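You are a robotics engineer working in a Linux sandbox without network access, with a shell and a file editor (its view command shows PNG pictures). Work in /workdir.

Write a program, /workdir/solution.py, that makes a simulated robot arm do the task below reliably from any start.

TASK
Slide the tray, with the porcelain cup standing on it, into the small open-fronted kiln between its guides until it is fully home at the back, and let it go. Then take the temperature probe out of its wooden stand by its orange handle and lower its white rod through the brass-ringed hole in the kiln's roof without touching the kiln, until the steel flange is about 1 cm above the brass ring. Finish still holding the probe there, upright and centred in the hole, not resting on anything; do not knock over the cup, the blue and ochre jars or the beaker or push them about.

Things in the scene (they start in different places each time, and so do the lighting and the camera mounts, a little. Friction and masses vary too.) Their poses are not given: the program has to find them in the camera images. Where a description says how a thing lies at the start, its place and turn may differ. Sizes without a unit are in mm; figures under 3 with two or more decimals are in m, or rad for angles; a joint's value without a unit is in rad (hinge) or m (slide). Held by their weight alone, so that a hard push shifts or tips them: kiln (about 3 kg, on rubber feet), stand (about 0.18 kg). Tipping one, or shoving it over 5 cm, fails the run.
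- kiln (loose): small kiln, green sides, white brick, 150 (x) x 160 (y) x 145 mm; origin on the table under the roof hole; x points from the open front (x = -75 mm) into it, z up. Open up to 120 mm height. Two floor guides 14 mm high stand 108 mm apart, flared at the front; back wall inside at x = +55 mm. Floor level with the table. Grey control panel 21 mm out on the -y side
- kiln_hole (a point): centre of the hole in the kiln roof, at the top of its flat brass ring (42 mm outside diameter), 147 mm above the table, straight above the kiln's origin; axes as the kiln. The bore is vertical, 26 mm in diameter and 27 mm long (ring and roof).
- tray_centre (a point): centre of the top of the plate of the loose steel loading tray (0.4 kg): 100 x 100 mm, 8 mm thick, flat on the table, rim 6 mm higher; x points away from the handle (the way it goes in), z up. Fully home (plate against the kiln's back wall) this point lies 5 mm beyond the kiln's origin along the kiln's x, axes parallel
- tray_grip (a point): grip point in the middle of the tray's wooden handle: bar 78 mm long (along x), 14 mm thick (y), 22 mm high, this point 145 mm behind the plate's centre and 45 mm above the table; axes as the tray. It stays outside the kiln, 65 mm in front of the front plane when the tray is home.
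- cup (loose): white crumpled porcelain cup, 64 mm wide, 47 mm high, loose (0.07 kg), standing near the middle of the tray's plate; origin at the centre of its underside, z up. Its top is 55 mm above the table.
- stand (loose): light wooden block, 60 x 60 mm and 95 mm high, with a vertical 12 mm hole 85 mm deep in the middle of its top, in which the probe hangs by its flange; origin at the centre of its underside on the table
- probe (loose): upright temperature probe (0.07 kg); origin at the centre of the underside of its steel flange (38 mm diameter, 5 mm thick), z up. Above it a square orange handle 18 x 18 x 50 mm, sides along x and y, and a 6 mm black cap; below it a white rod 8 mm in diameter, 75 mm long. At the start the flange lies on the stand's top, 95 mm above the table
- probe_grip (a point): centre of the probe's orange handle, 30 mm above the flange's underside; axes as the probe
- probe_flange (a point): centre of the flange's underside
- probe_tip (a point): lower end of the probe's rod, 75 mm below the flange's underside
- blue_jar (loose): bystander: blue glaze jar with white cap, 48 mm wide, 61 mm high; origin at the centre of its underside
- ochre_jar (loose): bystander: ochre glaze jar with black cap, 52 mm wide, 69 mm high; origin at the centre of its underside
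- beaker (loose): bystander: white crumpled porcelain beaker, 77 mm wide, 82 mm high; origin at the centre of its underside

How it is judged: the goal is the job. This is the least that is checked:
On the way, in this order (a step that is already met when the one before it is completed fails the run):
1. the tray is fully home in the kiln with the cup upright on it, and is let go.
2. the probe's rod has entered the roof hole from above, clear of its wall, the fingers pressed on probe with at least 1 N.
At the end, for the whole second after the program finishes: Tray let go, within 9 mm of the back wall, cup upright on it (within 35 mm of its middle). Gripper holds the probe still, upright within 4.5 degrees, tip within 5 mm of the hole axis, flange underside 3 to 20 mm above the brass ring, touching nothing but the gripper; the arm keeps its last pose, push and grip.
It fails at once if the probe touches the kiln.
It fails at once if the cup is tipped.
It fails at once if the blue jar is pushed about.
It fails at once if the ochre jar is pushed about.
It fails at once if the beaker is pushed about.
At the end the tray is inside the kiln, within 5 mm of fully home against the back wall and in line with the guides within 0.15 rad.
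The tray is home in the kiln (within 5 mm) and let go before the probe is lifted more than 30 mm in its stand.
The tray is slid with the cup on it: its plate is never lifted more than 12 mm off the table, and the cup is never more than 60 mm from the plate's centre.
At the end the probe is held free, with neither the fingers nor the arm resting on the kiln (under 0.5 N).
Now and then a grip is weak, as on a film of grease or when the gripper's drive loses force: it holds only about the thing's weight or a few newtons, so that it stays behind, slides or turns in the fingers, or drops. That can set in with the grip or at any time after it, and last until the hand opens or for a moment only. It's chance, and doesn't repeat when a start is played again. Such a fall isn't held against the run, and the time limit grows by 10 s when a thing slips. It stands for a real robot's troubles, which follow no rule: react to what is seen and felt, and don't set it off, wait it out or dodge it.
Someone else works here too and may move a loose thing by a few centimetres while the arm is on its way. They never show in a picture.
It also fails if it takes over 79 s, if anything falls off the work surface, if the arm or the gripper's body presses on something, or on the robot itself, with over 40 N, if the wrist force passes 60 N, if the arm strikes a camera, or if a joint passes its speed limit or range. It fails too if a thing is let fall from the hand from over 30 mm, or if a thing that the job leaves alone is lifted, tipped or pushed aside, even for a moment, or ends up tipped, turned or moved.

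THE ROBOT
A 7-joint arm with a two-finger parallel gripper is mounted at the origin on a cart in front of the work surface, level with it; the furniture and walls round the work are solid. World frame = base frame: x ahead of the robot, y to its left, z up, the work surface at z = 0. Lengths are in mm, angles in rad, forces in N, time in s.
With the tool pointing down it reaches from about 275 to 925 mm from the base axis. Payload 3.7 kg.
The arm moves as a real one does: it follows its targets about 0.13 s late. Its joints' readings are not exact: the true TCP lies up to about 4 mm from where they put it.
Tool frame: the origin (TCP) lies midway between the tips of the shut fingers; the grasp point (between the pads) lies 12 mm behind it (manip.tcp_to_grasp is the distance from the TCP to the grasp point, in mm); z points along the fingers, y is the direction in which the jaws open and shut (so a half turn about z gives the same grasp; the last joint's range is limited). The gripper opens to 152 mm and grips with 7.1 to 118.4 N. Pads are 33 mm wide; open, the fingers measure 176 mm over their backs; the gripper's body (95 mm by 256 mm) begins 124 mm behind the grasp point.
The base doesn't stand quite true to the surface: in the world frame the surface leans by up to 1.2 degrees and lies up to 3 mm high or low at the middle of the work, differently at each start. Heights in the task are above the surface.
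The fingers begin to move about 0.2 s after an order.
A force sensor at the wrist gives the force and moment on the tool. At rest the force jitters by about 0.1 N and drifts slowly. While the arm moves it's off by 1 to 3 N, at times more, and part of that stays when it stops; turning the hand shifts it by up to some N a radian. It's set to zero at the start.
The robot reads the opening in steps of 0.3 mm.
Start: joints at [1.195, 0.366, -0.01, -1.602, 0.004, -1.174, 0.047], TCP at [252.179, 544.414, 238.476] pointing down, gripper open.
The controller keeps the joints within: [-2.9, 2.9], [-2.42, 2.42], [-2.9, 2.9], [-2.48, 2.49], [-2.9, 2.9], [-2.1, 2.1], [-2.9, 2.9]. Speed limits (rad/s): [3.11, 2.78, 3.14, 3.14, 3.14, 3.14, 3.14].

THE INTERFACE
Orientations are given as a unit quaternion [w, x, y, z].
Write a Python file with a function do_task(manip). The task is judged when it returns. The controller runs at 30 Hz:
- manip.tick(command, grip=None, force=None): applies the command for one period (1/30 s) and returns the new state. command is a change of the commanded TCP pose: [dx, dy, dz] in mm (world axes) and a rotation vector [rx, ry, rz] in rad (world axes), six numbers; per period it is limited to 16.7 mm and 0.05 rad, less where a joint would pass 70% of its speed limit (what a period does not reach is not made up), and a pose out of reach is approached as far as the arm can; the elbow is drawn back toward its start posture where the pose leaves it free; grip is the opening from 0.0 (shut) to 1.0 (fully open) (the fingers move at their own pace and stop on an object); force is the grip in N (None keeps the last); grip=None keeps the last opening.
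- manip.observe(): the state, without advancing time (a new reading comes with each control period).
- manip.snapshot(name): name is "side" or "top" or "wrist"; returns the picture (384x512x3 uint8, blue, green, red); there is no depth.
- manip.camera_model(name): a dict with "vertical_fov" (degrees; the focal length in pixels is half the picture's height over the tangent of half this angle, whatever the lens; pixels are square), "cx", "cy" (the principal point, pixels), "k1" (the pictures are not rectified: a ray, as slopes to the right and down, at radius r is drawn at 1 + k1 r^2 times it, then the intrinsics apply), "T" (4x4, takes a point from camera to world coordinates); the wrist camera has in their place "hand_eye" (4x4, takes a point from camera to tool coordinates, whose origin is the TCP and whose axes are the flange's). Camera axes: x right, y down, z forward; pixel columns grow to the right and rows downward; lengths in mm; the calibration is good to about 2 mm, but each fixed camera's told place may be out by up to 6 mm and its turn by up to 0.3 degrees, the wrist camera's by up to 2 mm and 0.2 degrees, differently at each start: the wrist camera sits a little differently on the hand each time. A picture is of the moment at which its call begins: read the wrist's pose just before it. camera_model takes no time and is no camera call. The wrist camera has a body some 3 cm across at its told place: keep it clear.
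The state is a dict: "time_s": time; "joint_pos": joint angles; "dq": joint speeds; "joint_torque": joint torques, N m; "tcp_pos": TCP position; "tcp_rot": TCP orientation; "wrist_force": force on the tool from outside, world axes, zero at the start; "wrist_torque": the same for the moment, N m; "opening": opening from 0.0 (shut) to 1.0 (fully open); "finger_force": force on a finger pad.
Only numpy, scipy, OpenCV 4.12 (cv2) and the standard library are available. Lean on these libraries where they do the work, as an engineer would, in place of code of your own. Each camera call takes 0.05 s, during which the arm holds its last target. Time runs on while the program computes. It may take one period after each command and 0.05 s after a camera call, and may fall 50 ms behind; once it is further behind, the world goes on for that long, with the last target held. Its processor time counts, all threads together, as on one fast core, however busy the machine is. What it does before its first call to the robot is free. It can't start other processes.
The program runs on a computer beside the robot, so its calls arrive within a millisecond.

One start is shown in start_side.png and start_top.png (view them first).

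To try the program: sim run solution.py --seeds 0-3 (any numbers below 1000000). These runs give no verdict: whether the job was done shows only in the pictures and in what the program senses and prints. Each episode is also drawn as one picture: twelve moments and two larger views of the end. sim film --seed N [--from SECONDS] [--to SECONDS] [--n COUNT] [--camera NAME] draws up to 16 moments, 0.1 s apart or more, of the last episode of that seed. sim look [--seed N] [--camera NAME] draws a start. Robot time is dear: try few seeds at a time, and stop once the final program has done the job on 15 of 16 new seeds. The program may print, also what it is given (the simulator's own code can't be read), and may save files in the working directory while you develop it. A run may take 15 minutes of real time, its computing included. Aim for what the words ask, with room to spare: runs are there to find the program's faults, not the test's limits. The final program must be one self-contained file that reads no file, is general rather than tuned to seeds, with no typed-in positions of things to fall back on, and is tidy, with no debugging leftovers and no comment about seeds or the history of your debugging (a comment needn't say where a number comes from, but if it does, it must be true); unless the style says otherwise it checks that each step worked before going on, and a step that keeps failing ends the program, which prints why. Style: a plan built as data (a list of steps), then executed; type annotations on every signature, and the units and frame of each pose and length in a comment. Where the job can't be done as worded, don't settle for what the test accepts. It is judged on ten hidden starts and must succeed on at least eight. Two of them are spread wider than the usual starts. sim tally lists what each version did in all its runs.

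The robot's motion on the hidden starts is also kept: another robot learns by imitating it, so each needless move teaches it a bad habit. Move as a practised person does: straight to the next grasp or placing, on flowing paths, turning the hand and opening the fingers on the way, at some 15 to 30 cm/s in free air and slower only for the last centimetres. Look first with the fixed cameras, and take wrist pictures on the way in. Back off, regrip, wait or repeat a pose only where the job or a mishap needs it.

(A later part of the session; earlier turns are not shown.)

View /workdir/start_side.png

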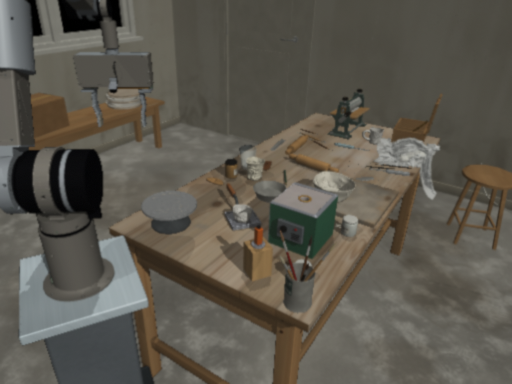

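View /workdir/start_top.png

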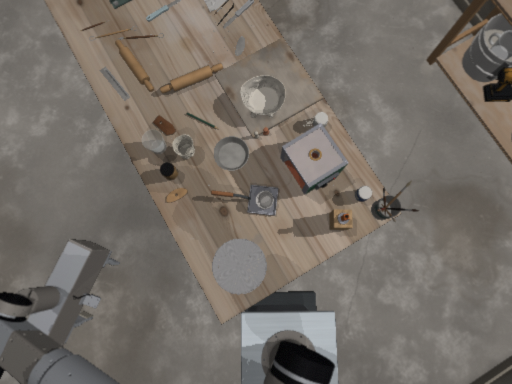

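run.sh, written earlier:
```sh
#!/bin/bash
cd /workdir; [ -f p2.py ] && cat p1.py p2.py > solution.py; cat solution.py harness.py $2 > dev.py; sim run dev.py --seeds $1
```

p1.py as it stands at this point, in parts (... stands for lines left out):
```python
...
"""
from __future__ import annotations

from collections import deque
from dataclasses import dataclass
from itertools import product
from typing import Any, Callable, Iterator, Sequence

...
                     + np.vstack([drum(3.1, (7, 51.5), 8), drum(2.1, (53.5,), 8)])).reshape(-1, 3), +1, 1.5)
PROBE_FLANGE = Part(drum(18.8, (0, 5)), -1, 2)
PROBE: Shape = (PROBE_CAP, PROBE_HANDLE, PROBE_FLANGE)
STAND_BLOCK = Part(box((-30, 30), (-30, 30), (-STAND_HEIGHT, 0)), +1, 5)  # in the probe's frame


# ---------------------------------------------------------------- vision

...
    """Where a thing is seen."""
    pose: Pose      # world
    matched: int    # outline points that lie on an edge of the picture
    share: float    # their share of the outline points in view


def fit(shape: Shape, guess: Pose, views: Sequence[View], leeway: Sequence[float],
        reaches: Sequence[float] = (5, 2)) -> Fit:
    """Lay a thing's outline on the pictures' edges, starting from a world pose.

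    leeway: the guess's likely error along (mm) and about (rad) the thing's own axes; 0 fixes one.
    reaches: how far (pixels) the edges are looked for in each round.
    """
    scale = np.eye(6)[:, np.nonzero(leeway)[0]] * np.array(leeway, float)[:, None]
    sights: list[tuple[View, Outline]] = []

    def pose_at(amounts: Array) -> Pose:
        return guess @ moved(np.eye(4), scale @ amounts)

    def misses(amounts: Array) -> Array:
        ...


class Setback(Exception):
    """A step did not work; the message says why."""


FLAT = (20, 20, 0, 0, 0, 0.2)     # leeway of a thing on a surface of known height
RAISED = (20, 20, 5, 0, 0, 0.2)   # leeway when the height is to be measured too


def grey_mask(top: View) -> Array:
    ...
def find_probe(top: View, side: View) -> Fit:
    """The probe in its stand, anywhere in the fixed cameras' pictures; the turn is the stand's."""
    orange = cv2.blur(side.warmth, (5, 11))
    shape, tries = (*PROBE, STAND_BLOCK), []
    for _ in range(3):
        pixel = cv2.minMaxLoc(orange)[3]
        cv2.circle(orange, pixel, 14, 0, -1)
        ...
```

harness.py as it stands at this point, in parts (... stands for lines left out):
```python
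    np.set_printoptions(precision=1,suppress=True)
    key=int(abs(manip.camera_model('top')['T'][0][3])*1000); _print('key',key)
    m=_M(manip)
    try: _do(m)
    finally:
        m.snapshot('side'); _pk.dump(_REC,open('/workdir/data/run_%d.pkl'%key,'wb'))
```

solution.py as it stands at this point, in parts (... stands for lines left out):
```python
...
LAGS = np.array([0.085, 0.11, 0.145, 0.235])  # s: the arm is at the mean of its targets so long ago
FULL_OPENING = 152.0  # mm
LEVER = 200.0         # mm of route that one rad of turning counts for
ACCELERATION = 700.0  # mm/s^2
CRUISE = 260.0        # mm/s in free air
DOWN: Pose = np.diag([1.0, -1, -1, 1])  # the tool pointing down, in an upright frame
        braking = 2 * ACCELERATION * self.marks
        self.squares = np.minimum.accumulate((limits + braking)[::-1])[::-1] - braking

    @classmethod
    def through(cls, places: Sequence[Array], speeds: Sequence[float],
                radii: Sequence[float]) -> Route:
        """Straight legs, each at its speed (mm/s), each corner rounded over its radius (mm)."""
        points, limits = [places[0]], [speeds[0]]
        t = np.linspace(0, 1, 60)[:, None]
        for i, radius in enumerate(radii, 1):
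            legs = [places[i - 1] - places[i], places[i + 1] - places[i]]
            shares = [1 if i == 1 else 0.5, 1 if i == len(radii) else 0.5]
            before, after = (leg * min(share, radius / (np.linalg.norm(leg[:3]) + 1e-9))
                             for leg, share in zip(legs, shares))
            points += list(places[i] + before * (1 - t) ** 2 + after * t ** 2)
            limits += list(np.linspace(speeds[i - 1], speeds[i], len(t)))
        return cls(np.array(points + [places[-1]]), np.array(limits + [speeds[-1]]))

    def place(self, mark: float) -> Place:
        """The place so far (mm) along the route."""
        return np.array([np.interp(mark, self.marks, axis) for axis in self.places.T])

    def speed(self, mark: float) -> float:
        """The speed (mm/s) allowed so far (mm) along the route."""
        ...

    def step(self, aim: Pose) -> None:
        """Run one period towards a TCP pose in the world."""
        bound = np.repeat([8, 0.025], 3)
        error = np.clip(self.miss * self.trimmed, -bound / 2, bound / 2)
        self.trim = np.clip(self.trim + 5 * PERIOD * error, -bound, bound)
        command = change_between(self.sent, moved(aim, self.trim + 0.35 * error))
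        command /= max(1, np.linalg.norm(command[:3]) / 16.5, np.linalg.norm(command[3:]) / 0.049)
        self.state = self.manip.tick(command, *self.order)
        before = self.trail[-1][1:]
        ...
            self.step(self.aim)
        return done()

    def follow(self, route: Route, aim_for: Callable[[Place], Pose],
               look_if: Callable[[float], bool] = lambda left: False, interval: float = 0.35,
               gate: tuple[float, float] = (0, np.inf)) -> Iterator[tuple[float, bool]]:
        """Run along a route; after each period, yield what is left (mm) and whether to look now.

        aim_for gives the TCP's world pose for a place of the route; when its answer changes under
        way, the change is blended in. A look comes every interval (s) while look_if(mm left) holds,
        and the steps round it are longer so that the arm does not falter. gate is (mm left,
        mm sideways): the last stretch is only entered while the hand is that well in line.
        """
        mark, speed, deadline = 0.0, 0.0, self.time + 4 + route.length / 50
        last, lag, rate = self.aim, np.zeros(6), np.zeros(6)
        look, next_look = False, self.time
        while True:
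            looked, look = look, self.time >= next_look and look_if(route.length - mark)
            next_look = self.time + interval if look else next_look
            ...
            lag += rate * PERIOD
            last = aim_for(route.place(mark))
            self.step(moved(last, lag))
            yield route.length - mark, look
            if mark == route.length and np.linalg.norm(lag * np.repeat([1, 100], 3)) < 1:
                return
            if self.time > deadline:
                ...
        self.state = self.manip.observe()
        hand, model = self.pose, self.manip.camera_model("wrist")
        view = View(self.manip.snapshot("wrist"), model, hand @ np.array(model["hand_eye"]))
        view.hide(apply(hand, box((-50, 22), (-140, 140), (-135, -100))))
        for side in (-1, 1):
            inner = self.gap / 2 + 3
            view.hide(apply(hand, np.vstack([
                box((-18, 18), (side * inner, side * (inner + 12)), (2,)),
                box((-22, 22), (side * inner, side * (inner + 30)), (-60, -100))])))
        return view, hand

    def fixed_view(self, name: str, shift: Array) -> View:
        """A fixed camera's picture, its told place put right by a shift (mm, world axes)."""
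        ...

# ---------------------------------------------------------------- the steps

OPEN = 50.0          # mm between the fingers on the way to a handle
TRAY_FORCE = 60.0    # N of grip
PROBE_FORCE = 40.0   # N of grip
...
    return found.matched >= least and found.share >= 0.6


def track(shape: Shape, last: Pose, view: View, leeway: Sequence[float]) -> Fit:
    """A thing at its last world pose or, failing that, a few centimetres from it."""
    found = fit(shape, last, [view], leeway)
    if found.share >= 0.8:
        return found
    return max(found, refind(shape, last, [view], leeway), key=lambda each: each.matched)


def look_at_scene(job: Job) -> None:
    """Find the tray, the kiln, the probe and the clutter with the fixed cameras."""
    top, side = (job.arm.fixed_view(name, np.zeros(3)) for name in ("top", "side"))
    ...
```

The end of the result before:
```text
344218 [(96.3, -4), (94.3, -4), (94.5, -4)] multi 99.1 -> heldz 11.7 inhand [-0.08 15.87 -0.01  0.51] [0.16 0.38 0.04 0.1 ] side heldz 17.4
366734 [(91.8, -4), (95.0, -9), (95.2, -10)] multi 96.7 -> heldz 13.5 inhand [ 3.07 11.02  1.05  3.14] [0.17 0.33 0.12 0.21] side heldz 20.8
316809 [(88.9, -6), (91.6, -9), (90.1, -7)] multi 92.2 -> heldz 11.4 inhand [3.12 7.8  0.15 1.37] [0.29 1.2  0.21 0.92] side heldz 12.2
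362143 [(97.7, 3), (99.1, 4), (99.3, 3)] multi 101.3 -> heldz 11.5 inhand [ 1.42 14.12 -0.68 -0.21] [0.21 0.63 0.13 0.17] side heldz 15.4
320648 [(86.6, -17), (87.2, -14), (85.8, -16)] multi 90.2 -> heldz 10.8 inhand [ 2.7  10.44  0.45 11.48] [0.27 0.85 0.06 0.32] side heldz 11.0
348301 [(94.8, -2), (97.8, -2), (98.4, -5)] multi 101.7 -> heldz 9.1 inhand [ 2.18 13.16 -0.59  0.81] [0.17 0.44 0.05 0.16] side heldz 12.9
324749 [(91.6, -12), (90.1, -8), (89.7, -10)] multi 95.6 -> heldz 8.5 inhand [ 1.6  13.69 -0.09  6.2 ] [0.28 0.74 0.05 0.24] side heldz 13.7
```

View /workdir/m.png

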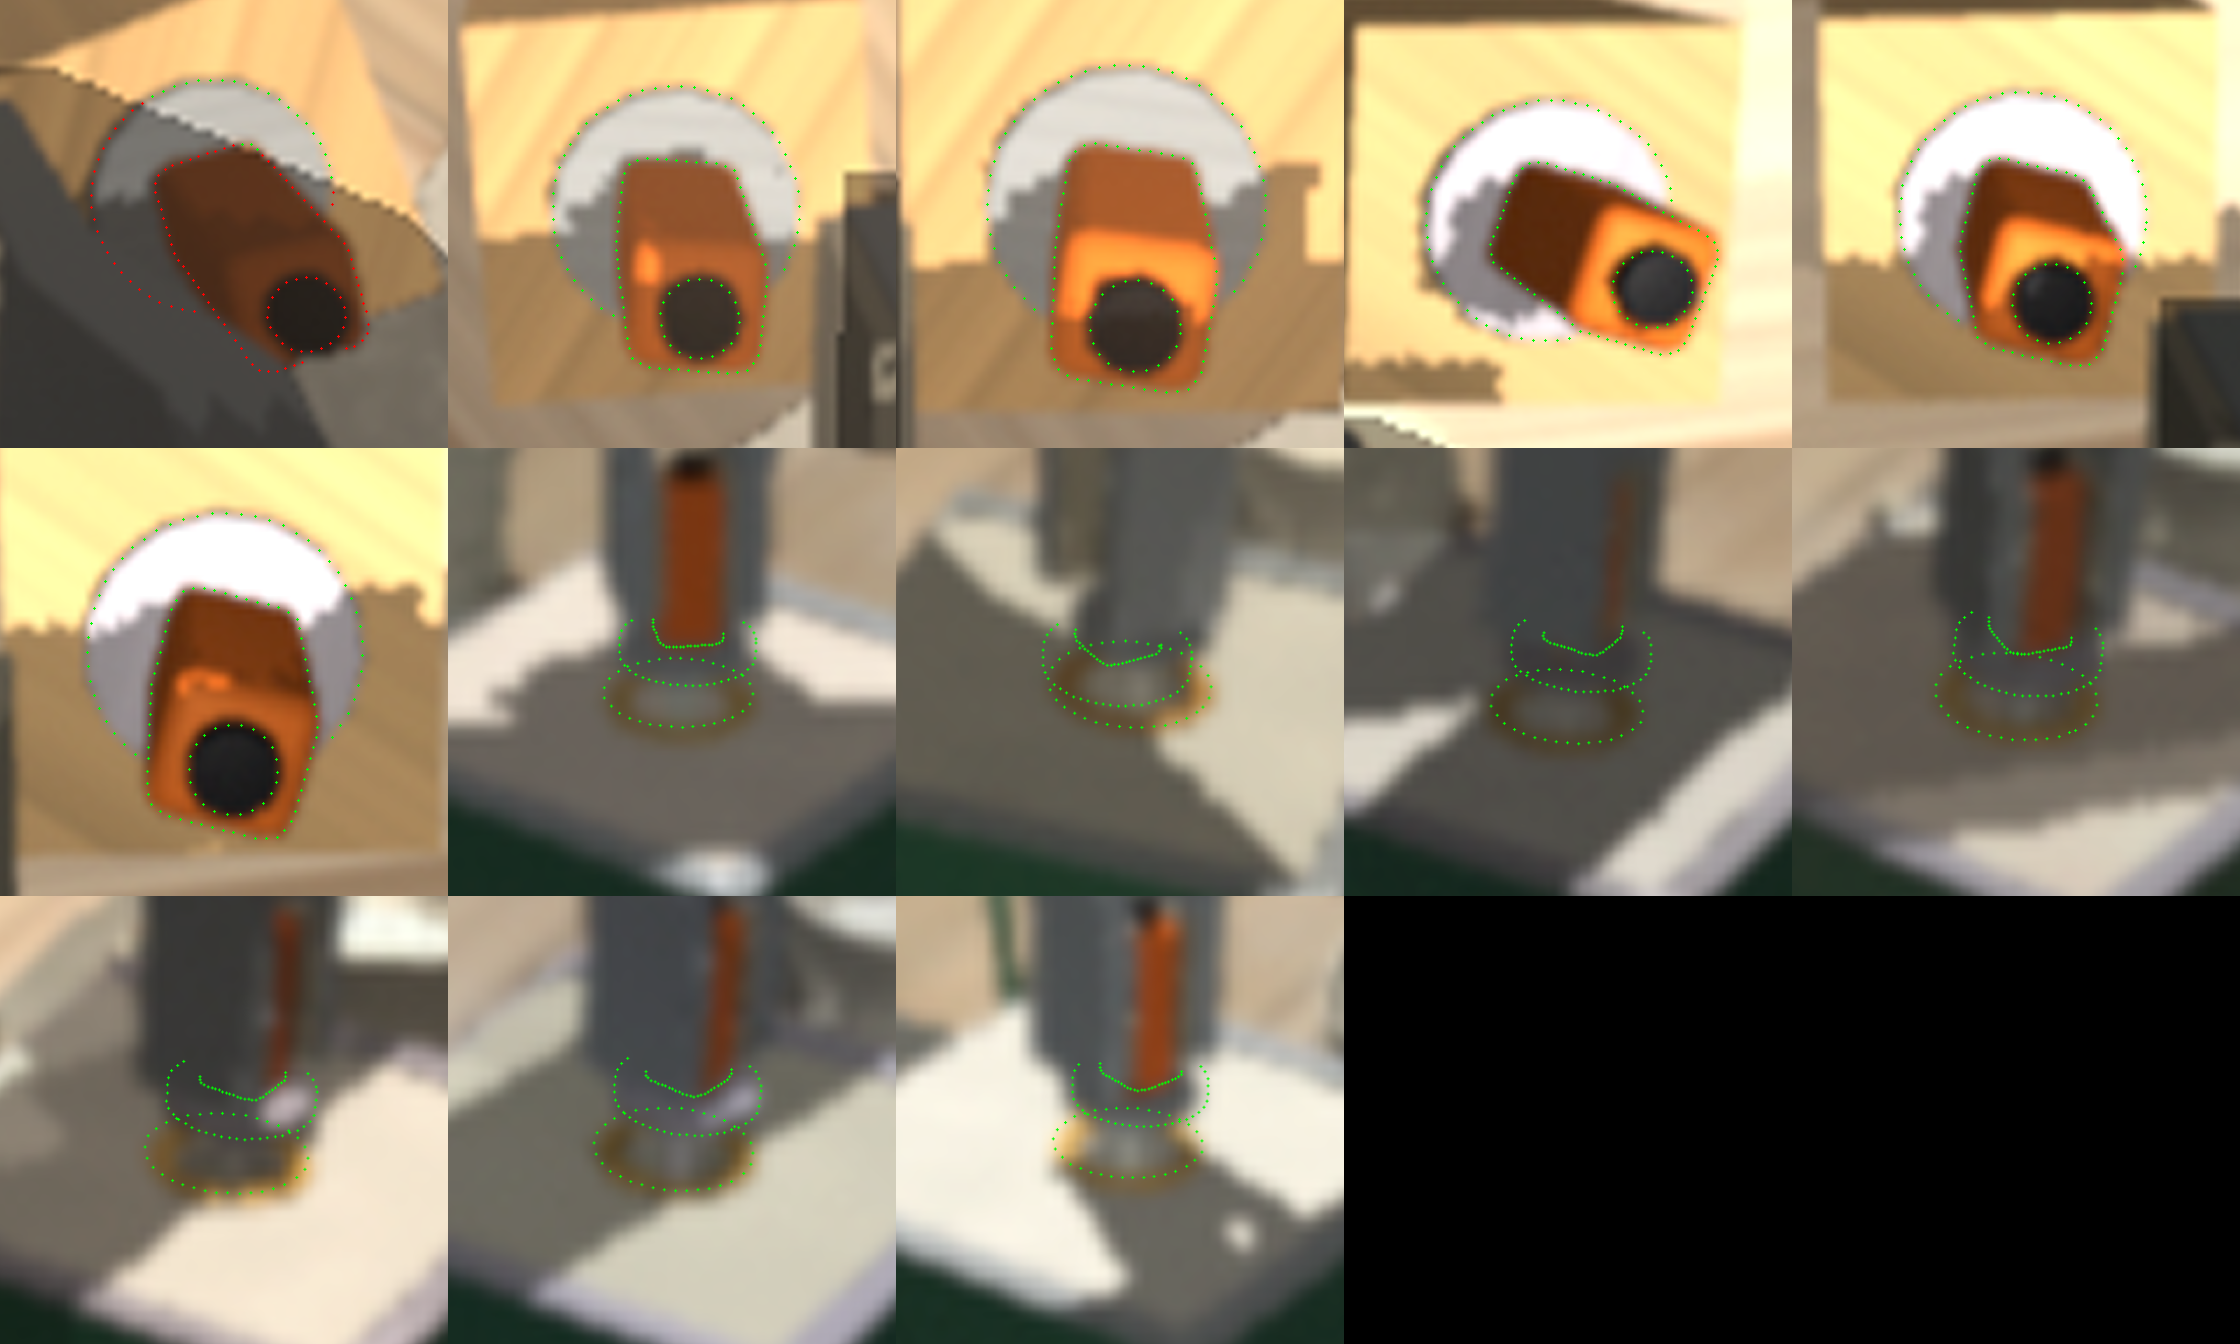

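```bash
cd /workdir; python3 - <<'E'
s=open('p1.py').read()
def rep(a,b):
    global s
    assert s.count(a)>=1,a
    s=s.replace(a,b)
def between(a,b,new):
    global s
    i=s.index(a);j=s.index(b,i) if b else len(s);s=s[:i]+new+s[j:]
rep("reaches: Sequence[float] = (5, 2)) -> Fit:","reaches: Sequence[float] = (5, 2), pivot: float = 0) -> Fit:")
rep("""    reaches: how far (pixels) the edges are looked for in each round.
""","""    reaches: how far (pixels) the edges are looked for in each round.
    pivot: where (mm) on its z axis the thing turns.
""")
rep("        return guess @ moved(np.eye(4), scale @ amounts)","        return guess @ moved(pose_of([0, 0, pivot, 0]), scale @ amounts) @ pose_of([0, 0, -pivot, 0])")
rep("""  # in the probe's frame
""","""  # in the probe's frame
STAND: Shape = (PROBE_CAP, Part(drum(11.5, (5, 54)), 0), PROBE_FLANGE, STAND_BLOCK)
""")
rep("""    shape, tries = (*PROBE, STAND_BLOCK), []
""","""    shape, tries = (*PROBE, STAND_BLOCK), []
""")
rep('''    """A step did not work; the message says why."""
''','''    """A step did not work; the message says why."""


class Slip(Setback):
    """A thing has moved in the fingers or left them."""
''')
open('p1.py','w').write(s)

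s=open('p2.py').read()
rep("ACCELERATION = 700.0","ACCELERATION = 600.0")
between("    @classmethod","    def place(",'''    @classmethod
    def through(cls, places: Sequence[Array], speeds: Sequence[float],
                radii: Sequence[float] = ()) -> Route:
        """Straight legs through places, each corner rounded over its radius (mm).

        speeds (mm/s): one for each place; between them the speed changes evenly.
        """
        points, limits = [places[0]], [speeds[0]]
        t = np.linspace(0, 1, 60)[:, None]
        for i, radius in enumerate(radii, 1):
            legs = [places[i - 1] - places[i], places[i + 1] - places[i]]
            shares = [1 if i == 1 else 0.5, 1 if i == len(radii) else 0.5]
            before, after = (leg * min(share, radius / (np.linalg.norm(leg[:3]) + 1e-9))
                             for leg, share in zip(legs, shares))
            points += list(places[i] + before * (1 - t) ** 2 + after * t ** 2)
            limits += [speeds[i]] * len(t)
        return cls(np.array(points + [places[-1]]), np.array(limits + [speeds[-1]]))

''')
rep('''        bound = np.repeat([8, 0.025], 3)
        error = np.clip(self.miss * self.trimmed, -bound / 2, bound / 2)
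        self.trim = np.clip(self.trim + 5 * PERIOD * error, -bound, bound)
        command = change_between(self.sent, moved(aim, self.trim + 0.35 * error))
''','''        bound = np.repeat([6, 0.02], 3)
        pace = np.linalg.norm(aim[:3, 3] - self.aim[:3, 3]) / PERIOD
        gain = 3 / (1 + (pace / 150) ** 2)  # 1/s
        self.trim = np.clip(self.trim + gain * PERIOD * self.miss * self.trimmed, -bound, bound)
        command = change_between(self.sent, moved(aim, self.trim))
''')
rep('''    def follow(self''','''    def halt(self) -> None:
        """Stop pushing: aim at where the TCP is."""
        self.step(moved(self.aim, np.append(self.pose[:3, 3] - self.aim[:3, 3], np.zeros(3))))

    def follow(self''')
rep('''               gate: tuple[float, float] = (0, np.inf)) -> Iterator[tuple[float, bool]]:''','''               gate: tuple[float, float] = (0, np.inf),
               bump: float = 12) -> Iterator[tuple[float, bool]]:''')
rep('''that well in line.
''','''that well in line.
        A change of the wrist force by more than bump (N) is a setback.
''')
rep("look, next_look = False, self.time\n","look, next_look, free = False, self.time, self.force\n")
rep('''            yield route.length - mark, look
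''','''            if np.linalg.norm(self.force - free) > bump:
                self.halt()
                raise Setback("the hand has met something on its way")
            yield route.length - mark, look
''')
rep("""        view.hide(apply(hand, box((-50, 22), (-140, 140), (-135, -100))))
""","""        view.hide(apply(hand, box((-50, 50), (-140, 140), (-135,))))
""")
rep("""                box((-22, 22), (side * inner, side * (inner + 30)), (-60, -100))])))
""","""                box((-22, 22), (side * inner, side * (inner + 30)), (-60, -100))])))
            view.hide(apply(hand, box((-22, 22), (side * inner, side * 140), (-100, -135))))
""")
between("OPEN = 50.0",None,'''OPEN = 48.0         # mm between the fingers on the way to a handle
TRAY_FORCE = 60.0   # N of grip
PROBE_FORCE = 40.0  # N of grip
FLANGE_GAP = 11.0   # mm between the flange and the ring at the end


class Job:
    """The arm and what is known of the scene; poses are in the world unless noted."""
    tray: Pose
    kiln: Pose
    probe: Pose
    stand: Pose      # the probe's frame when it hangs in the stand, turned as the stand is
    held: Pose       # the thing in the fingers, in the tool frame
    first_top: View
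    clutter: Array   # mask of first_top's pixels that show things to keep clear of
    unloaded: Array  # N, world axes: the wrist force just before the last grasp

    def __init__(self, manip: Any) -> None:
        self.arm = Arm(manip)
        self.top_shift = np.zeros(3)  # mm, world axes: makes the top camera agree with the wrist's


def look_at_scene(job: Job) -> None:
    """Find the tray, the kiln, the probe and the clutter with the fixed cameras."""
    top, side = (job.arm.fixed_view(name, np.zeros(3)) for name in ("top", "side"))
    found = {"tray": find_tray(top), "kiln": find_kiln(top, side), "probe": find_probe(top, side)}
    for name, sighting in found.items():
        if sighting.share < 0.5:
            raise Setback(f"the {name} is not recognised in the fixed cameras' pictures")
    job.tray, job.kiln, job.probe = (sighting.pose for sighting in found.values())
    job.stand, job.first_top = job.probe, top
    top.hide(apply(job.tray, box((-60, 60), (-60, 60), (0, 14))))
    top.hide(apply(job.tray, box((-110, 0), (-12, 12), (0, 55))))
    top.hide(apply(job.kiln, box((-85, 85), (-105, 90), (0, 147))))
    top.hide(apply(job.stand, STAND_BLOCK.corners))
    job.clutter = grey_mask(top) & top.clear


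def see_kiln(job: Job, view: View, leeway: Sequence[float]) -> float:
    """Update the kiln's pose if a view shows it; gives how far (mm) its mouth is from before."""
    found, mouth = track(KILN, job.kiln, view, leeway), [KILN_FRONT, 0, 0]
    if not found.good():
        return 0.0
    shift = apply(found.pose, mouth) - apply(job.kiln, mouth)
    job.kiln = found.pose
    return float(np.linalg.norm(shift[:2]))


def unwound(place: Place) -> Place:
    """A place of the hand, its yaw taken as the last joint's range has it: near its bearing."""
    bearing = np.arctan2(place[1], place[0])
    return np.append(place[:3], bearing + wrapped(place[3] - bearing))


def reach(job: Job, goal: Callable[[], Place], see: Callable[[float], bool], hover: float,
          straddle: float, look_if: Callable[[float], bool]) -> None:
    """Bring the open hand down on a handle, looking on the way.

    goal gives the TCP's place at the grasp and see(mm left) updates it. The hand passes over at
    hover (mm above the goal) and is beside the handle for the last straddle (mm) of its way.
    """
    arm = job.arm
    start, above = unwound(place_of(arm.aim)) - unwound(goal()), np.array([0, 0, hover, 0])
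    if np.linalg.norm(start[:2]) < 10 and abs(start[3]) < 0.2:
        route = Route.through([start, np.zeros(4)], [120, 120])
    elif start[2] >= hover:
        route = Route.through([start, above, np.zeros(4)], [CRUISE, 220, 110], [hover - straddle])
    else:
        route = Route.through([start, start * [1, 1, 0, 1] + above, above, np.zeros(4)],
                              [CRUISE, CRUISE, 220, 110], [0.45 * (hover - start[2]), hover - straddle])
    seen = False
    for left, look in arm.follow(route, lambda place: pose_of(goal() + place) @ DOWN, look_if, 0.28,
                                 (straddle, 9)):
        if look:
            before, seen = goal(), see(left)
            if left < straddle and np.linalg.norm((goal() - before)[:2]) > 10:
                raise Setback("the handle has been moved")
    if not seen:
        before = goal()
        if not see(0) or np.linalg.norm((goal() - before)[:2]) > 5:
            raise Setback("the wrist camera does not see the handle between the fingers")


def close_on(job: Job, width: float, force: float,
             meanwhile: Callable[[], None] = lambda: None) -> None:
    """Shut the fingers on a handle of a width (mm) with a force (N)."""
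    arm = job.arm
    arm.set_fingers(0, force)
    arm.wait(lambda: False, 0.09)
    meanwhile()
    job.unloaded = arm.force
    arm.wait(lambda: arm.gap < width + 4 and arm.state["finger_force"] > 2 or arm.gap < 5, 0.8)
    arm.step(arm.aim)
    if not width - 3 < arm.gap < width + 4:
        raise Setback(f"the fingers stopped {arm.gap:.0f} mm apart, not on the handle")


def let_go(job: Job) -> None:
    """Open the fingers and wait until they are off what they held."""
    arm = job.arm
    arm.set_fingers(OPEN)
    if not arm.wait(lambda: arm.gap > 20 and arm.state["finger_force"] < 1, 1.2):
        raise Setback("the fingers do not open")
    arm.trimmed[:] = 1


def see_tray(job: Job, view: View, last: Pose, leeway: Sequence[float]) -> bool:
    """Update the tray's pose, last known as a world pose, from a wrist view; whether it was seen."""
    view.hide(apply(job.kiln, box((-78, 78), (-83, 83), (118, 148))))
    found = track(TRAY, last, view, leeway)
    if found.good(15):
        job.tray = found.pose
    return found.good(15)


def match_top_camera(job: Job) -> None:
    """Put the top camera right by the tray as the wrist camera sees it, and see the kiln anew."""
    top = job.arm.fixed_view("top", job.top_shift)
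    if not job.top_shift.any():
        plate = refind((TRAY_PLATE,), job.tray, [top], FLAT, 20)
        if plate.share < 0.7:
            top_as_taken = copy(job.first_top)
            top_as_taken.clear = top.clear
            plate = refind(TRAY, job.tray, [top_as_taken], FLAT, 16)
        if plate.good():
            job.top_shift = job.tray[:3, 3] - plate.pose[:3, 3]
            shift = pose_of([*job.top_shift, 0])
            top.pose, job.first_top.pose = shift @ top.pose, shift @ job.first_top.pose
            shift[2, 3] = job.tray[2, 3]
            job.kiln, job.stand, job.probe = shift @ job.kiln, shift @ job.stand, shift @ job.probe
    see_kiln(job, top, FLAT)


def take_tray(job: Job) -> None:
    """Come down on the tray's handle, with the wrist camera on the plate's side, and grip it."""
    arm = job.arm
    grip = TRAY_GRIP - [0, 0, arm.manip.tcp_to_grasp]  # mm, the TCP in the tray's frame
    near = np.linalg.norm(arm.aim[:3, 3] - apply(job.tray, grip)) < 100

    def goal() -> Place:
        return np.append(apply(job.tray, grip), place_of(job.tray)[3])

    def see(_left: float) -> bool:
        return see_tray(job, arm.wrist_view()[0], job.tray, FLAT if job.top_shift.any() else RAISED)

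    let_go(job)
    if near:
        see_kiln(job, arm.fixed_view("top", job.top_shift), FLAT)
        see(0)
    reach(job, goal, see, 55 if near else 130, 34, lambda left: 10 < left < 160)
    close_on(job, 14, TRAY_FORCE, lambda: match_top_camera(job))
    job.held = np.linalg.inv(level(arm.pose)) @ job.tray
    job.held = see_held_tray(job)
    if abs(apply(job.held, TRAY_GRIP)[0]) > 20:
        raise Setback("the fingers are too near the handle's end")


def level(hand: Pose) -> Pose:
    """A TCP pose in the world, set to point straight down."""
    return pose_of(place_of(hand)) @ DOWN


def tray_in_kiln(job: Job, hand: Pose) -> Place:
    """The held tray's place in the kiln's frame for a TCP pose in the world."""
    return place_of(np.linalg.inv(job.kiln) @ level(hand) @ job.held)


def see_held_tray(job: Job) -> Pose:
    """The tray's pose in the levelled tool frame; the kiln is seen too if its roof is in view."""
    view, hand = job.arm.wrist_view()
    if tray_in_kiln(job, hand)[0] > -45:
        see_kiln(job, view, (8, 5, 0, 0, 0, 0.03))
    if not see_tray(job, view, level(hand) @ job.held, (20, 5, 0, 0, 0, 0.05)):
        raise Slip("the tray is no longer seen in the fingers")
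    return np.linalg.inv(level(hand)) @ job.tray


def check_tray_held(job: Job) -> None:
    """Look whether the tray is still as it was gripped."""
    slip = change_between(job.held, see_held_tray(job))
    if np.linalg.norm(slip[:2]) > 7 or abs(slip[5]) > 0.06:
        raise Slip("the tray slips in the fingers")


def way_home(job: Job) -> Route:
    """The tray's route in the kiln's frame, from where it is to a little beyond home."""
    start = tray_in_kiln(job, job.arm.aim) * [1, 1, 0, 1]
    if start[0] > MOUTH + 25 or start[0] > MOUTH - 5 and abs(start[1]) < 4 and abs(start[3]) < 0.04:
        places = start[None] * [1, 0, 0, 0]
    else:
        places = swing(start, clearance_map(job.clutter, job.first_top, job.kiln, job.stand))
    depths = np.linspace(places[-1, 0], max(places[-1, 0], TRAY_HOME) + 14, 80)[1:]
    speeds = np.append(np.full(len(places), 160), np.where(depths < TRAY_HOME - 6, 110, 25))
    return Route(np.vstack([places, np.outer(depths, [1, 0, 0, 0])]), speeds)


def slide_tray(job: Job) -> None:
    """Steer the tray round the clutter into the guides and push it until the back wall stops it."""
    arm, route = job.arm, way_home(job)
    height = (arm.aim @ job.held)[2, 3] - 1
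    give = np.zeros(4)  # mm, kiln axes: how far the tray has yielded to the guides and the table

    def aim_for(place: Place) -> Pose:
        tray = job.kiln @ pose_of(place + give)
        tray[2, 3] = height + give[2]
        return tray @ np.linalg.inv(job.held)

    stopped, cameras, last = False, cycle(("wrist", "top")), arm.pose
    for left, look in arm.follow(route, aim_for, lambda left: 24 < left < route.length - 10, 0.2, bump=35):
        force = (arm.force - job.unloaded) @ job.kiln[:3, :3]
        sideways = force[1] - np.clip(force[1], -3, 3) if left < 150 else 0
        push = np.array([0, 2 * sideways, 1.2 * np.clip(force[2] - 2, -6, 10), 0])
        give[:] = np.clip(give + push * PERIOD, -10, 10)
        arm.trimmed[2] = force[2] < 0
        advance, last = (arm.pose - last)[:3, 3] @ job.kiln[:3, 0] / PERIOD, arm.pose
        stopped = left < 30 and -force[0] > 7 and advance < 10 or np.linalg.norm(force[:2]) > 14
        if stopped:
            arm.trimmed[:] = 0
            arm.halt()
            break
        if arm.gap < 12:
            raise Slip("the fingers have left the tray's handle")
        if look and next(cameras) == "wrist":
            check_tray_held(job)
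        elif look and tray_in_kiln(job, arm.pose)[0] < -45:
            if see_kiln(job, arm.fixed_view("top", job.top_shift), FLAT) > 6:
                raise Setback("the kiln has been moved")
        elif look:
            check_tray_held(job)
    if left > 30:
        see_kiln(job, arm.fixed_view("top", job.top_shift), FLAT)
    see_held_tray(job)
    short = TRAY_HOME - apply(np.linalg.inv(job.kiln), job.tray[:3, 3])[0]
    print("short %.1f left %.1f" % (short, left), give)
    if stopped and short < 5:
        return
    check_tray_held(job)
    arm.trimmed[:] = 1
    if stopped:
        here = tray_in_kiln(job, arm.aim) * [1, 1, 0, 1]
        back = Route.through([here, here - [30, 0, 0, 0]], [100, 100])
        give[1] = 0
        for _ in arm.follow(back, aim_for, bump=35):
            pass
    raise Setback(f"the tray has stopped {short:.0f} mm short of the back wall")


def take_probe(job: Job) -> None:
    """Pass over to the probe, turning the hand to the nearest pair of its handle's faces, and grip."""
    arm = job.arm
    grip = PROBE_GRIP - 2 - arm.manip.tcp_to_grasp  # mm, z of the TCP in the probe's frame
    yaw = place_of(arm.aim)[3] + 0.2

    def goal() -> Place:
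        return place_of(job.probe) + [0, 0, grip, 0]

    def see(_left: float) -> bool:
        view = arm.wrist_view()[0]
        stand = track(STAND, job.stand, view, RAISED)
        if not stand.good(60):
            return False
        guess = stand.pose @ pose_of([0, 0, 0, place_of(job.probe)[3] - place_of(job.stand)[3]])
        probe = max((fit(PROBE, guess @ pose_of([0, 0, 0, turn]), [view], (2, 2, 0, 0, 0, 0.3), (3, 2))
                     for turn in (0, -0.5, 0.5)), key=lambda each: round(each.share, 1))
        job.stand, job.probe = stand.pose, probe.pose if probe.good(40) else guess
        return probe.good(40)

    let_go(job)
    place = place_of(job.probe)
    job.probe = pose_of([*place[:3], yaw + wrapped(place[3] - yaw, np.pi / 2)])
    reach(job, goal, see, 100, 52, lambda left: 10 < left < 190)
    close_on(job, 18, PROBE_FORCE)
    view, hand = arm.wrist_view()
    found = fit(PROBE, job.probe, [view], (4, 3, 0, 0, 0.02, 0.1))
    if not found.good():
        raise Setback("the probe is not seen in the fingers")
    job.probe, job.held = found.pose, np.linalg.inv(hand) @ found.pose


def see_held_probe(job: Job) -> tuple[Pose, View]:
    """The probe's pose in the tool frame, and the view less the probe."""
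    view, hand = job.arm.wrist_view()
    fits = []
    for slid in (0, -10, -20, -30, -40, 10):
        fits.append(fit(PROBE, hand @ job.held @ pose_of([0, 0, slid, 0]), [view],
                        (0.3, 0.3, 8, 0, 0.1, 0.03), pivot=PROBE_GRIP))
        if fits[-1].share > 0.7:
            break
    found = max(fits, key=lambda each: each.share)
    if found.matched < 20 or found.share < 0.5:
        raise Slip("the probe is no longer seen in the fingers")
    job.probe = found.pose
    view.hide(apply(job.probe, drum(22, (0, PROBE_TOP))))
    view.hide(apply(job.probe, drum(6, (0, -ROD_LENGTH))))
    return np.linalg.inv(hand) @ found.pose, view


def carry_probe(job: Job, goal: Callable[[], Array], look: Callable[[float], None],
                aim_within: float, bump: float) -> None:
    """Draw the probe up, carry it over and lower it until its flange is at a world point (mm).

    goal gives that point and look(mm from it, sideways) updates it. The rod only goes down into the
    hole while the hand is in line within aim_within (mm); a force of bump (N) is a setback.
    """
    arm = job.arm
    start, end = place_of(arm.aim @ job.held), np.append(goal(), place_of(arm.aim @ job.held)[3])
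    if np.linalg.norm((start - end)[:2]) < 6:
        route = Route.through([start, end], [80, 80])
    else:
        clear = job.kiln[2, 3] + HOLE_HEIGHT + ROD_LENGTH + 42
        route = Route.through([start, np.array([*start[:2], clear, start[3]]),
                               np.array([*end[:2], clear, end[3]]), end],
                              [40, CRUISE, 170, 60], [max(clear - start[2] - ROD_LENGTH - 15, 20), 32])

    def aim_for(place: Place) -> Pose:
        away = np.linalg.norm((place - start)[:2]) / (np.linalg.norm((end - start)[:2]) + 1e-9)
        share = min(2 * away, 1) if len(route.marks) and route.length > 150 else 1
        return pose_of(place + share * np.append(goal() - end[:3], 0)) @ np.linalg.inv(job.held)

    for _, due in arm.follow(route, aim_for, lambda left: 5 < left < route.length - 8, 0.25,
                             (ROD_LENGTH + 2, aim_within), bump):
        if arm.gap < 14:
            raise Slip("the probe has dropped from the fingers")
        if due:
            look(float(np.linalg.norm((arm.pose[:3, 3] - goal())[:2])))


def insert_probe(job: Job) -> None:
    """Carry the probe to the roof hole, lower it through the ring and check how it hangs there."""
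    arm, gripped = job.arm, job.held

    def look(distance: float) -> None:
        held, view = see_held_probe(job)
        slip = change_between(gripped, held)
        print("slip", slip[:3], slip[3:] * 57.3) if np.linalg.norm(slip[:3]) > 1.5 else None
        if np.linalg.norm(slip[:3]) > 4 or np.linalg.norm(slip[3:5]) > 0.04:
            job.held = held
            raise Slip("the probe slips in the fingers")
        if distance < 160:
            see_kiln(job, view, RAISED)

    carry_probe(job, lambda: apply(job.kiln, [0, 0, HOLE_HEIGHT + FLANGE_GAP]), look, 4, 12)
    arm.wait(lambda: False, 0.2)
    look(0)
    probe = np.linalg.inv(job.kiln) @ job.probe
    off_axis = np.linalg.norm(apply(probe, [0, 0, -ROD_LENGTH])[:2])
    gap, lean = probe[2, 3] - HOLE_HEIGHT, np.degrees(np.arccos(min(probe[2, 2], 1)))
    report = f"tip {off_axis:.1f} mm off the axis, flange {gap:.1f} mm above the ring, lean {lean:.1f} deg"
    if off_axis > 3 or abs(gap - FLANGE_GAP) > 3.5 or lean > 2.5:
        job.held = np.linalg.inv(arm.pose) @ job.probe
        raise Setback(report)
    print(report)


def put_probe_back(job: Job) -> None:
    """Hang a slipping probe in its stand again, so that it can be gripped anew."""
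    def look(distance: float) -> None:
        job.held, view = see_held_probe(job)
        if distance < 100:
            found = track((STAND_BLOCK,), job.stand, view, FLAT)
            job.stand = found.pose if found.good(15) else job.stand

    try:
        look(np.inf)
        carry_probe(job, lambda: apply(job.stand, [0, 0, 2]), look, 2, 8)
    except Slip as slip:
        print(f"         {slip}")
    job.probe = pose_of([*job.stand[:3, 3], place_of(job.probe)[3]])


# ---------------------------------------------------------------- the plan

@dataclass(frozen=True)
class Step:
    """One step of the plan. It checks its own result and is tried again after a setback."""
    name: str
    action: Callable[[Job], None]
    after_slip: tuple[Step, ...] = ()  # the steps to do first if the setback was a slip
    tries: int = 5


TAKE_TRAY = Step("take the tray by its handle", take_tray)
TAKE_PROBE = Step("take the probe by its handle", take_probe)
PLAN = [
    Step("look at the scene", look_at_scene, tries=2),
    TAKE_TRAY,
    Step("slide the tray home", slide_tray, after_slip=(TAKE_TRAY,)),
    Step("let the tray go", let_go),
    TAKE_PROBE,
    Step("lower the probe into the kiln", insert_probe,
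         after_slip=(Step("put the probe back", put_probe_back), TAKE_PROBE)),
]


def do_task(manip: Any) -> None:
    """Work through the plan until it is done or a step keeps failing."""
    job, to_do, setbacks = Job(manip), deque(PLAN), Counter()
    while to_do:
        step = to_do[0]
        try:
            step.action(job)
        except Setback as setback:
            print(f"{job.arm.time:5.1f} s  {step.name}: {setback}")
            setbacks[step.name] += 1
            if setbacks[step.name] >= step.tries:
                print(f"Giving up: '{step.name}' failed {step.tries} times.")
                return
            if isinstance(setback, Slip):
                to_do.extendleft(reversed(step.after_slip))
        else:
            print(f"{job.arm.time:5.1f} s  {to_do.popleft().name}: done")
''')
open('p2.py','w').write(s)
s=open('p1.py').read()
rep("from collections import deque","from collections import Counter, deque\nfrom copy import copy")
rep("from itertools import product","from itertools import cycle, product")
rep("""points in view

""",'''points in view

    def good(self, least: int = 30) -> bool:
        """Whether enough of the outline, and at least so many points, matched to trust it."""
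        return self.matched >= least and self.share >= 0.6

''')
s+='''

def track(shape: Shape, last: Pose, view: View, leeway: Sequence[float]) -> Fit:
    """A thing at its last world pose or, failing that, a few centimetres from it."""
    found = fit(shape, last, [view], leeway, (10, 4, 2) if view.pose[2, 3] < 700 else (4, 2))
    if found.share >= 0.8:
        return found
    return max(found, refind(shape, last, [view], leeway), key=lambda each: each.matched)
'''
open('p1.py','w').write(s)
s=open('harness.py').read()
rep("""    try: _do(m)
""","""    try:
        _do(m)
        j=_job[0]
        if j.arm.gap<22 and hasattr(j,'held'):
            for _ in range(17): manip.snapshot('side')
            try:
                h,v=see_held_probe(j); see_kiln(j,v,RAISED); p=np.linalg.inv(j.kiln)@j.probe
                print('after hold: tip',apply(p,[0,0,-75])[:2],'gap %.1f lean %.1f'%(p[2,3]-147,np.degrees(np.arccos(p[2,2]))),'trim',j.arm.trim[:3])
            except Setback as e: print('after hold',e)
""")
open('harness.py','w').write(s)
E
./run.sh 2-7 | grep -v 'done$'
```

```text
seed 2: ran (14.9 s, 0.22 s of it while the program computed)
  peaks (forces smoothed over 0.04 s; joint_speed as a share of its limit): {'wrist_N': 20.93, 'joint_speed': 0.28}; upsets: ['kiln was moved 19 mm at 6.5 s']
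  printed:
    key 324749
      6.9 s  slide the tray home: the tray is no longer seen in the fingers
    short 0.1 left 8.2 [ 0.   0.  -0.8  0. ]
     12.9 s  take the probe by its handle: the probe is not seen in the fingers
     13.2 s  take the probe by its handle: the wrist camera does not see the handle between the fingers
     13.3 s  take the probe by its handle: the wrist camera does not see the handle between the fingers
     13.4 s  take the probe by its handle: the wrist camera does not see the handle between the fingers
     13.5 s  take the probe by its handle: the wrist camera does not see the handle between the fingers
    Giving up: 'take the probe by its handle' failed 5 times.
seed 3: ran (12.28 s, 0.23 s of it while the program computed)
  peaks (forces smoothed over 0.04 s; joint_speed as a share of its limit): {'wrist_N': 22.89, 'joint_speed': 0.3}; upsets: ['kiln was moved 25 mm at 3.1 s']
  printed:
    key 316809
      6.1 s  slide the tray home: the tray is no longer seen in the fingers
    short -0.5 left 10.1 [ 0.   0.  -1.2  0. ]
     10.6 s  take the probe by its handle: the wrist camera does not see the handle between the fingers
     10.6 s  take the probe by its handle: the wrist camera does not see the handle between the fingers
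     10.7 s  take the probe by its handle: the wrist camera does not see the handle between the fingers
     10.8 s  take the probe by its handle: the wrist camera does not see the handle between the fingers
     10.9 s  take the probe by its handle: the wrist camera does not see the handle between the fingers
    Giving up: 'take the probe by its handle' failed 5 times.
seed 4: ran (21.71 s, 0.24 s of it while the program computed)
  peaks (forces smoothed over 0.04 s; joint_speed as a share of its limit): {'wrist_N': 30.39, 'joint_speed': 0.29}
  printed:
    key 362143
      6.8 s  slide the tray home: the tray is no longer seen in the fingers
    short -0.2 left 16.9 [0.  0.  1.1 0. ]
     12.7 s  lower the probe into the kiln: the hand has met something on its way
     12.9 s  lower the probe into the kiln: the hand has met something on its way
    slip [-0.4  0.   1.4] [-0.  -0.9  0.1]
    slip [-0.6  0.1  1.9] [-0.  -1.2  0.1]
    slip [-0.6  0.   1.9] [-0.  -1.2  0.1]
    slip [-0.4 -0.   1.5] [-0.  -0.8  0.1]
    slip [-0.5  0.   1.7] [-0.  -1.   0.1]
    slip [ 2.4 -0.8 -5.7] [0.1 4.6 0. ]
     15.7 s  lower the probe into the kiln: the probe slips in the fingers
     20.0 s  take the probe by its handle: the wrist camera does not see the handle between the fingers
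     20.1 s  take the probe by its handle: the wrist camera does not see the handle between the fingers
     20.1 s  take the probe by its handle: the wrist camera does not see the handle between the fingers
     20.2 s  take the probe by its handle: the wrist camera does not see the handle between the fingers
     20.3 s  take the probe by its handle: the wrist camera does not see the handle between the fingers
    Giving up: 'take the probe by its handle' failed 5 times.
seed 5: ran (13.81 s, 0.29 s of it while the program computed)
  peaks (forces smoothed over 0.04 s; joint_speed as a share of its limit): {'wrist_N': 22.76, 'joint_speed': 0.31}
  printed:
    key 320648
      6.8 s  slide the tray home: the tray is no longer seen in the fingers
    short 2.0 left 11.4 [ 0.   0.  -0.8  0. ]
     11.8 s  take the probe by its handle: the probe is not seen in the fingers
     12.2 s  take the probe by its handle: the wrist camera does not see the handle between the fingers
     12.2 s  take the probe by its handle: the wrist camera does not see the handle between the fingers
     12.3 s  take the probe by its handle: the wrist camera does not see the handle between the fingers
     12.4 s  take the probe by its handle: the wrist camera does not see the handle between the fingers
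    Giving up: 'take the probe by its handle' failed 5 times.
seed 6: ran (13.9 s, 0.17 s of it while the program computed)
  peaks (forces smoothed over 0.04 s; joint_speed as a share of its limit): {'wrist_N': 10.19, 'joint_speed': 0.28}
  printed:
    key 348301
      6.8 s  slide the tray home: the tray is no longer seen in the fingers
    short 0.8 left 9.8 [ 0.   0.  -0.7  0. ]
     12.2 s  take the probe by its handle: the wrist camera does not see the handle between the fingers
     12.2 s  take the probe by its handle: the wrist camera does not see the handle between the fingers
     12.3 s  take the probe by its handle: the wrist camera does not see the handle between the fingers
     12.4 s  take the probe by its handle: the wrist camera does not see the handle between the fingers
     12.5 s  take the probe by its handle: the wrist camera does not see the handle between the fingers
    Giving up: 'take the probe by its handle' failed 5 times.
seed 7: ran (11.77 s, 0.25 s of it while the program computed)
  peaks (forces smoothed over 0.04 s; joint_speed as a share of its limit): {'wrist_N': 13.79, 'joint_speed': 0.25}
  printed:
    key 331730
    short 0.6 left 9.0 [ 0.   0.  -3.3  0. ]
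     10.0 s  take the probe by its handle: the wrist camera does not see the handle between the fingers
     10.1 s  take the probe by its handle: the wrist camera does not see the handle between the fingers
     10.2 s  take the probe by its handle: the wrist camera does not see the handle between the fingers
     10.3 s  take the probe by its handle: the wrist camera does not see the handle between the fingers
     10.4 s  take the probe by its handle: the wrist camera does not see the handle between the fingers
    Giving up: 'take the probe by its handle' failed 5 times.
seed 2 drawn, picture: /workdir/pics/film_26_2.png
seed 3 drawn, picture: /workdir/pics/film_26_3.png
seed 4 drawn, picture: /workdir/pics/film_26_4.png
seed 5 drawn, picture: /workdir/pics/film_26_5.png
seed 6 drawn, picture: /workdir/pics/film_26_6.png
seed 7 drawn, picture: /workdir/pics/film_26_7.png
6 run
```

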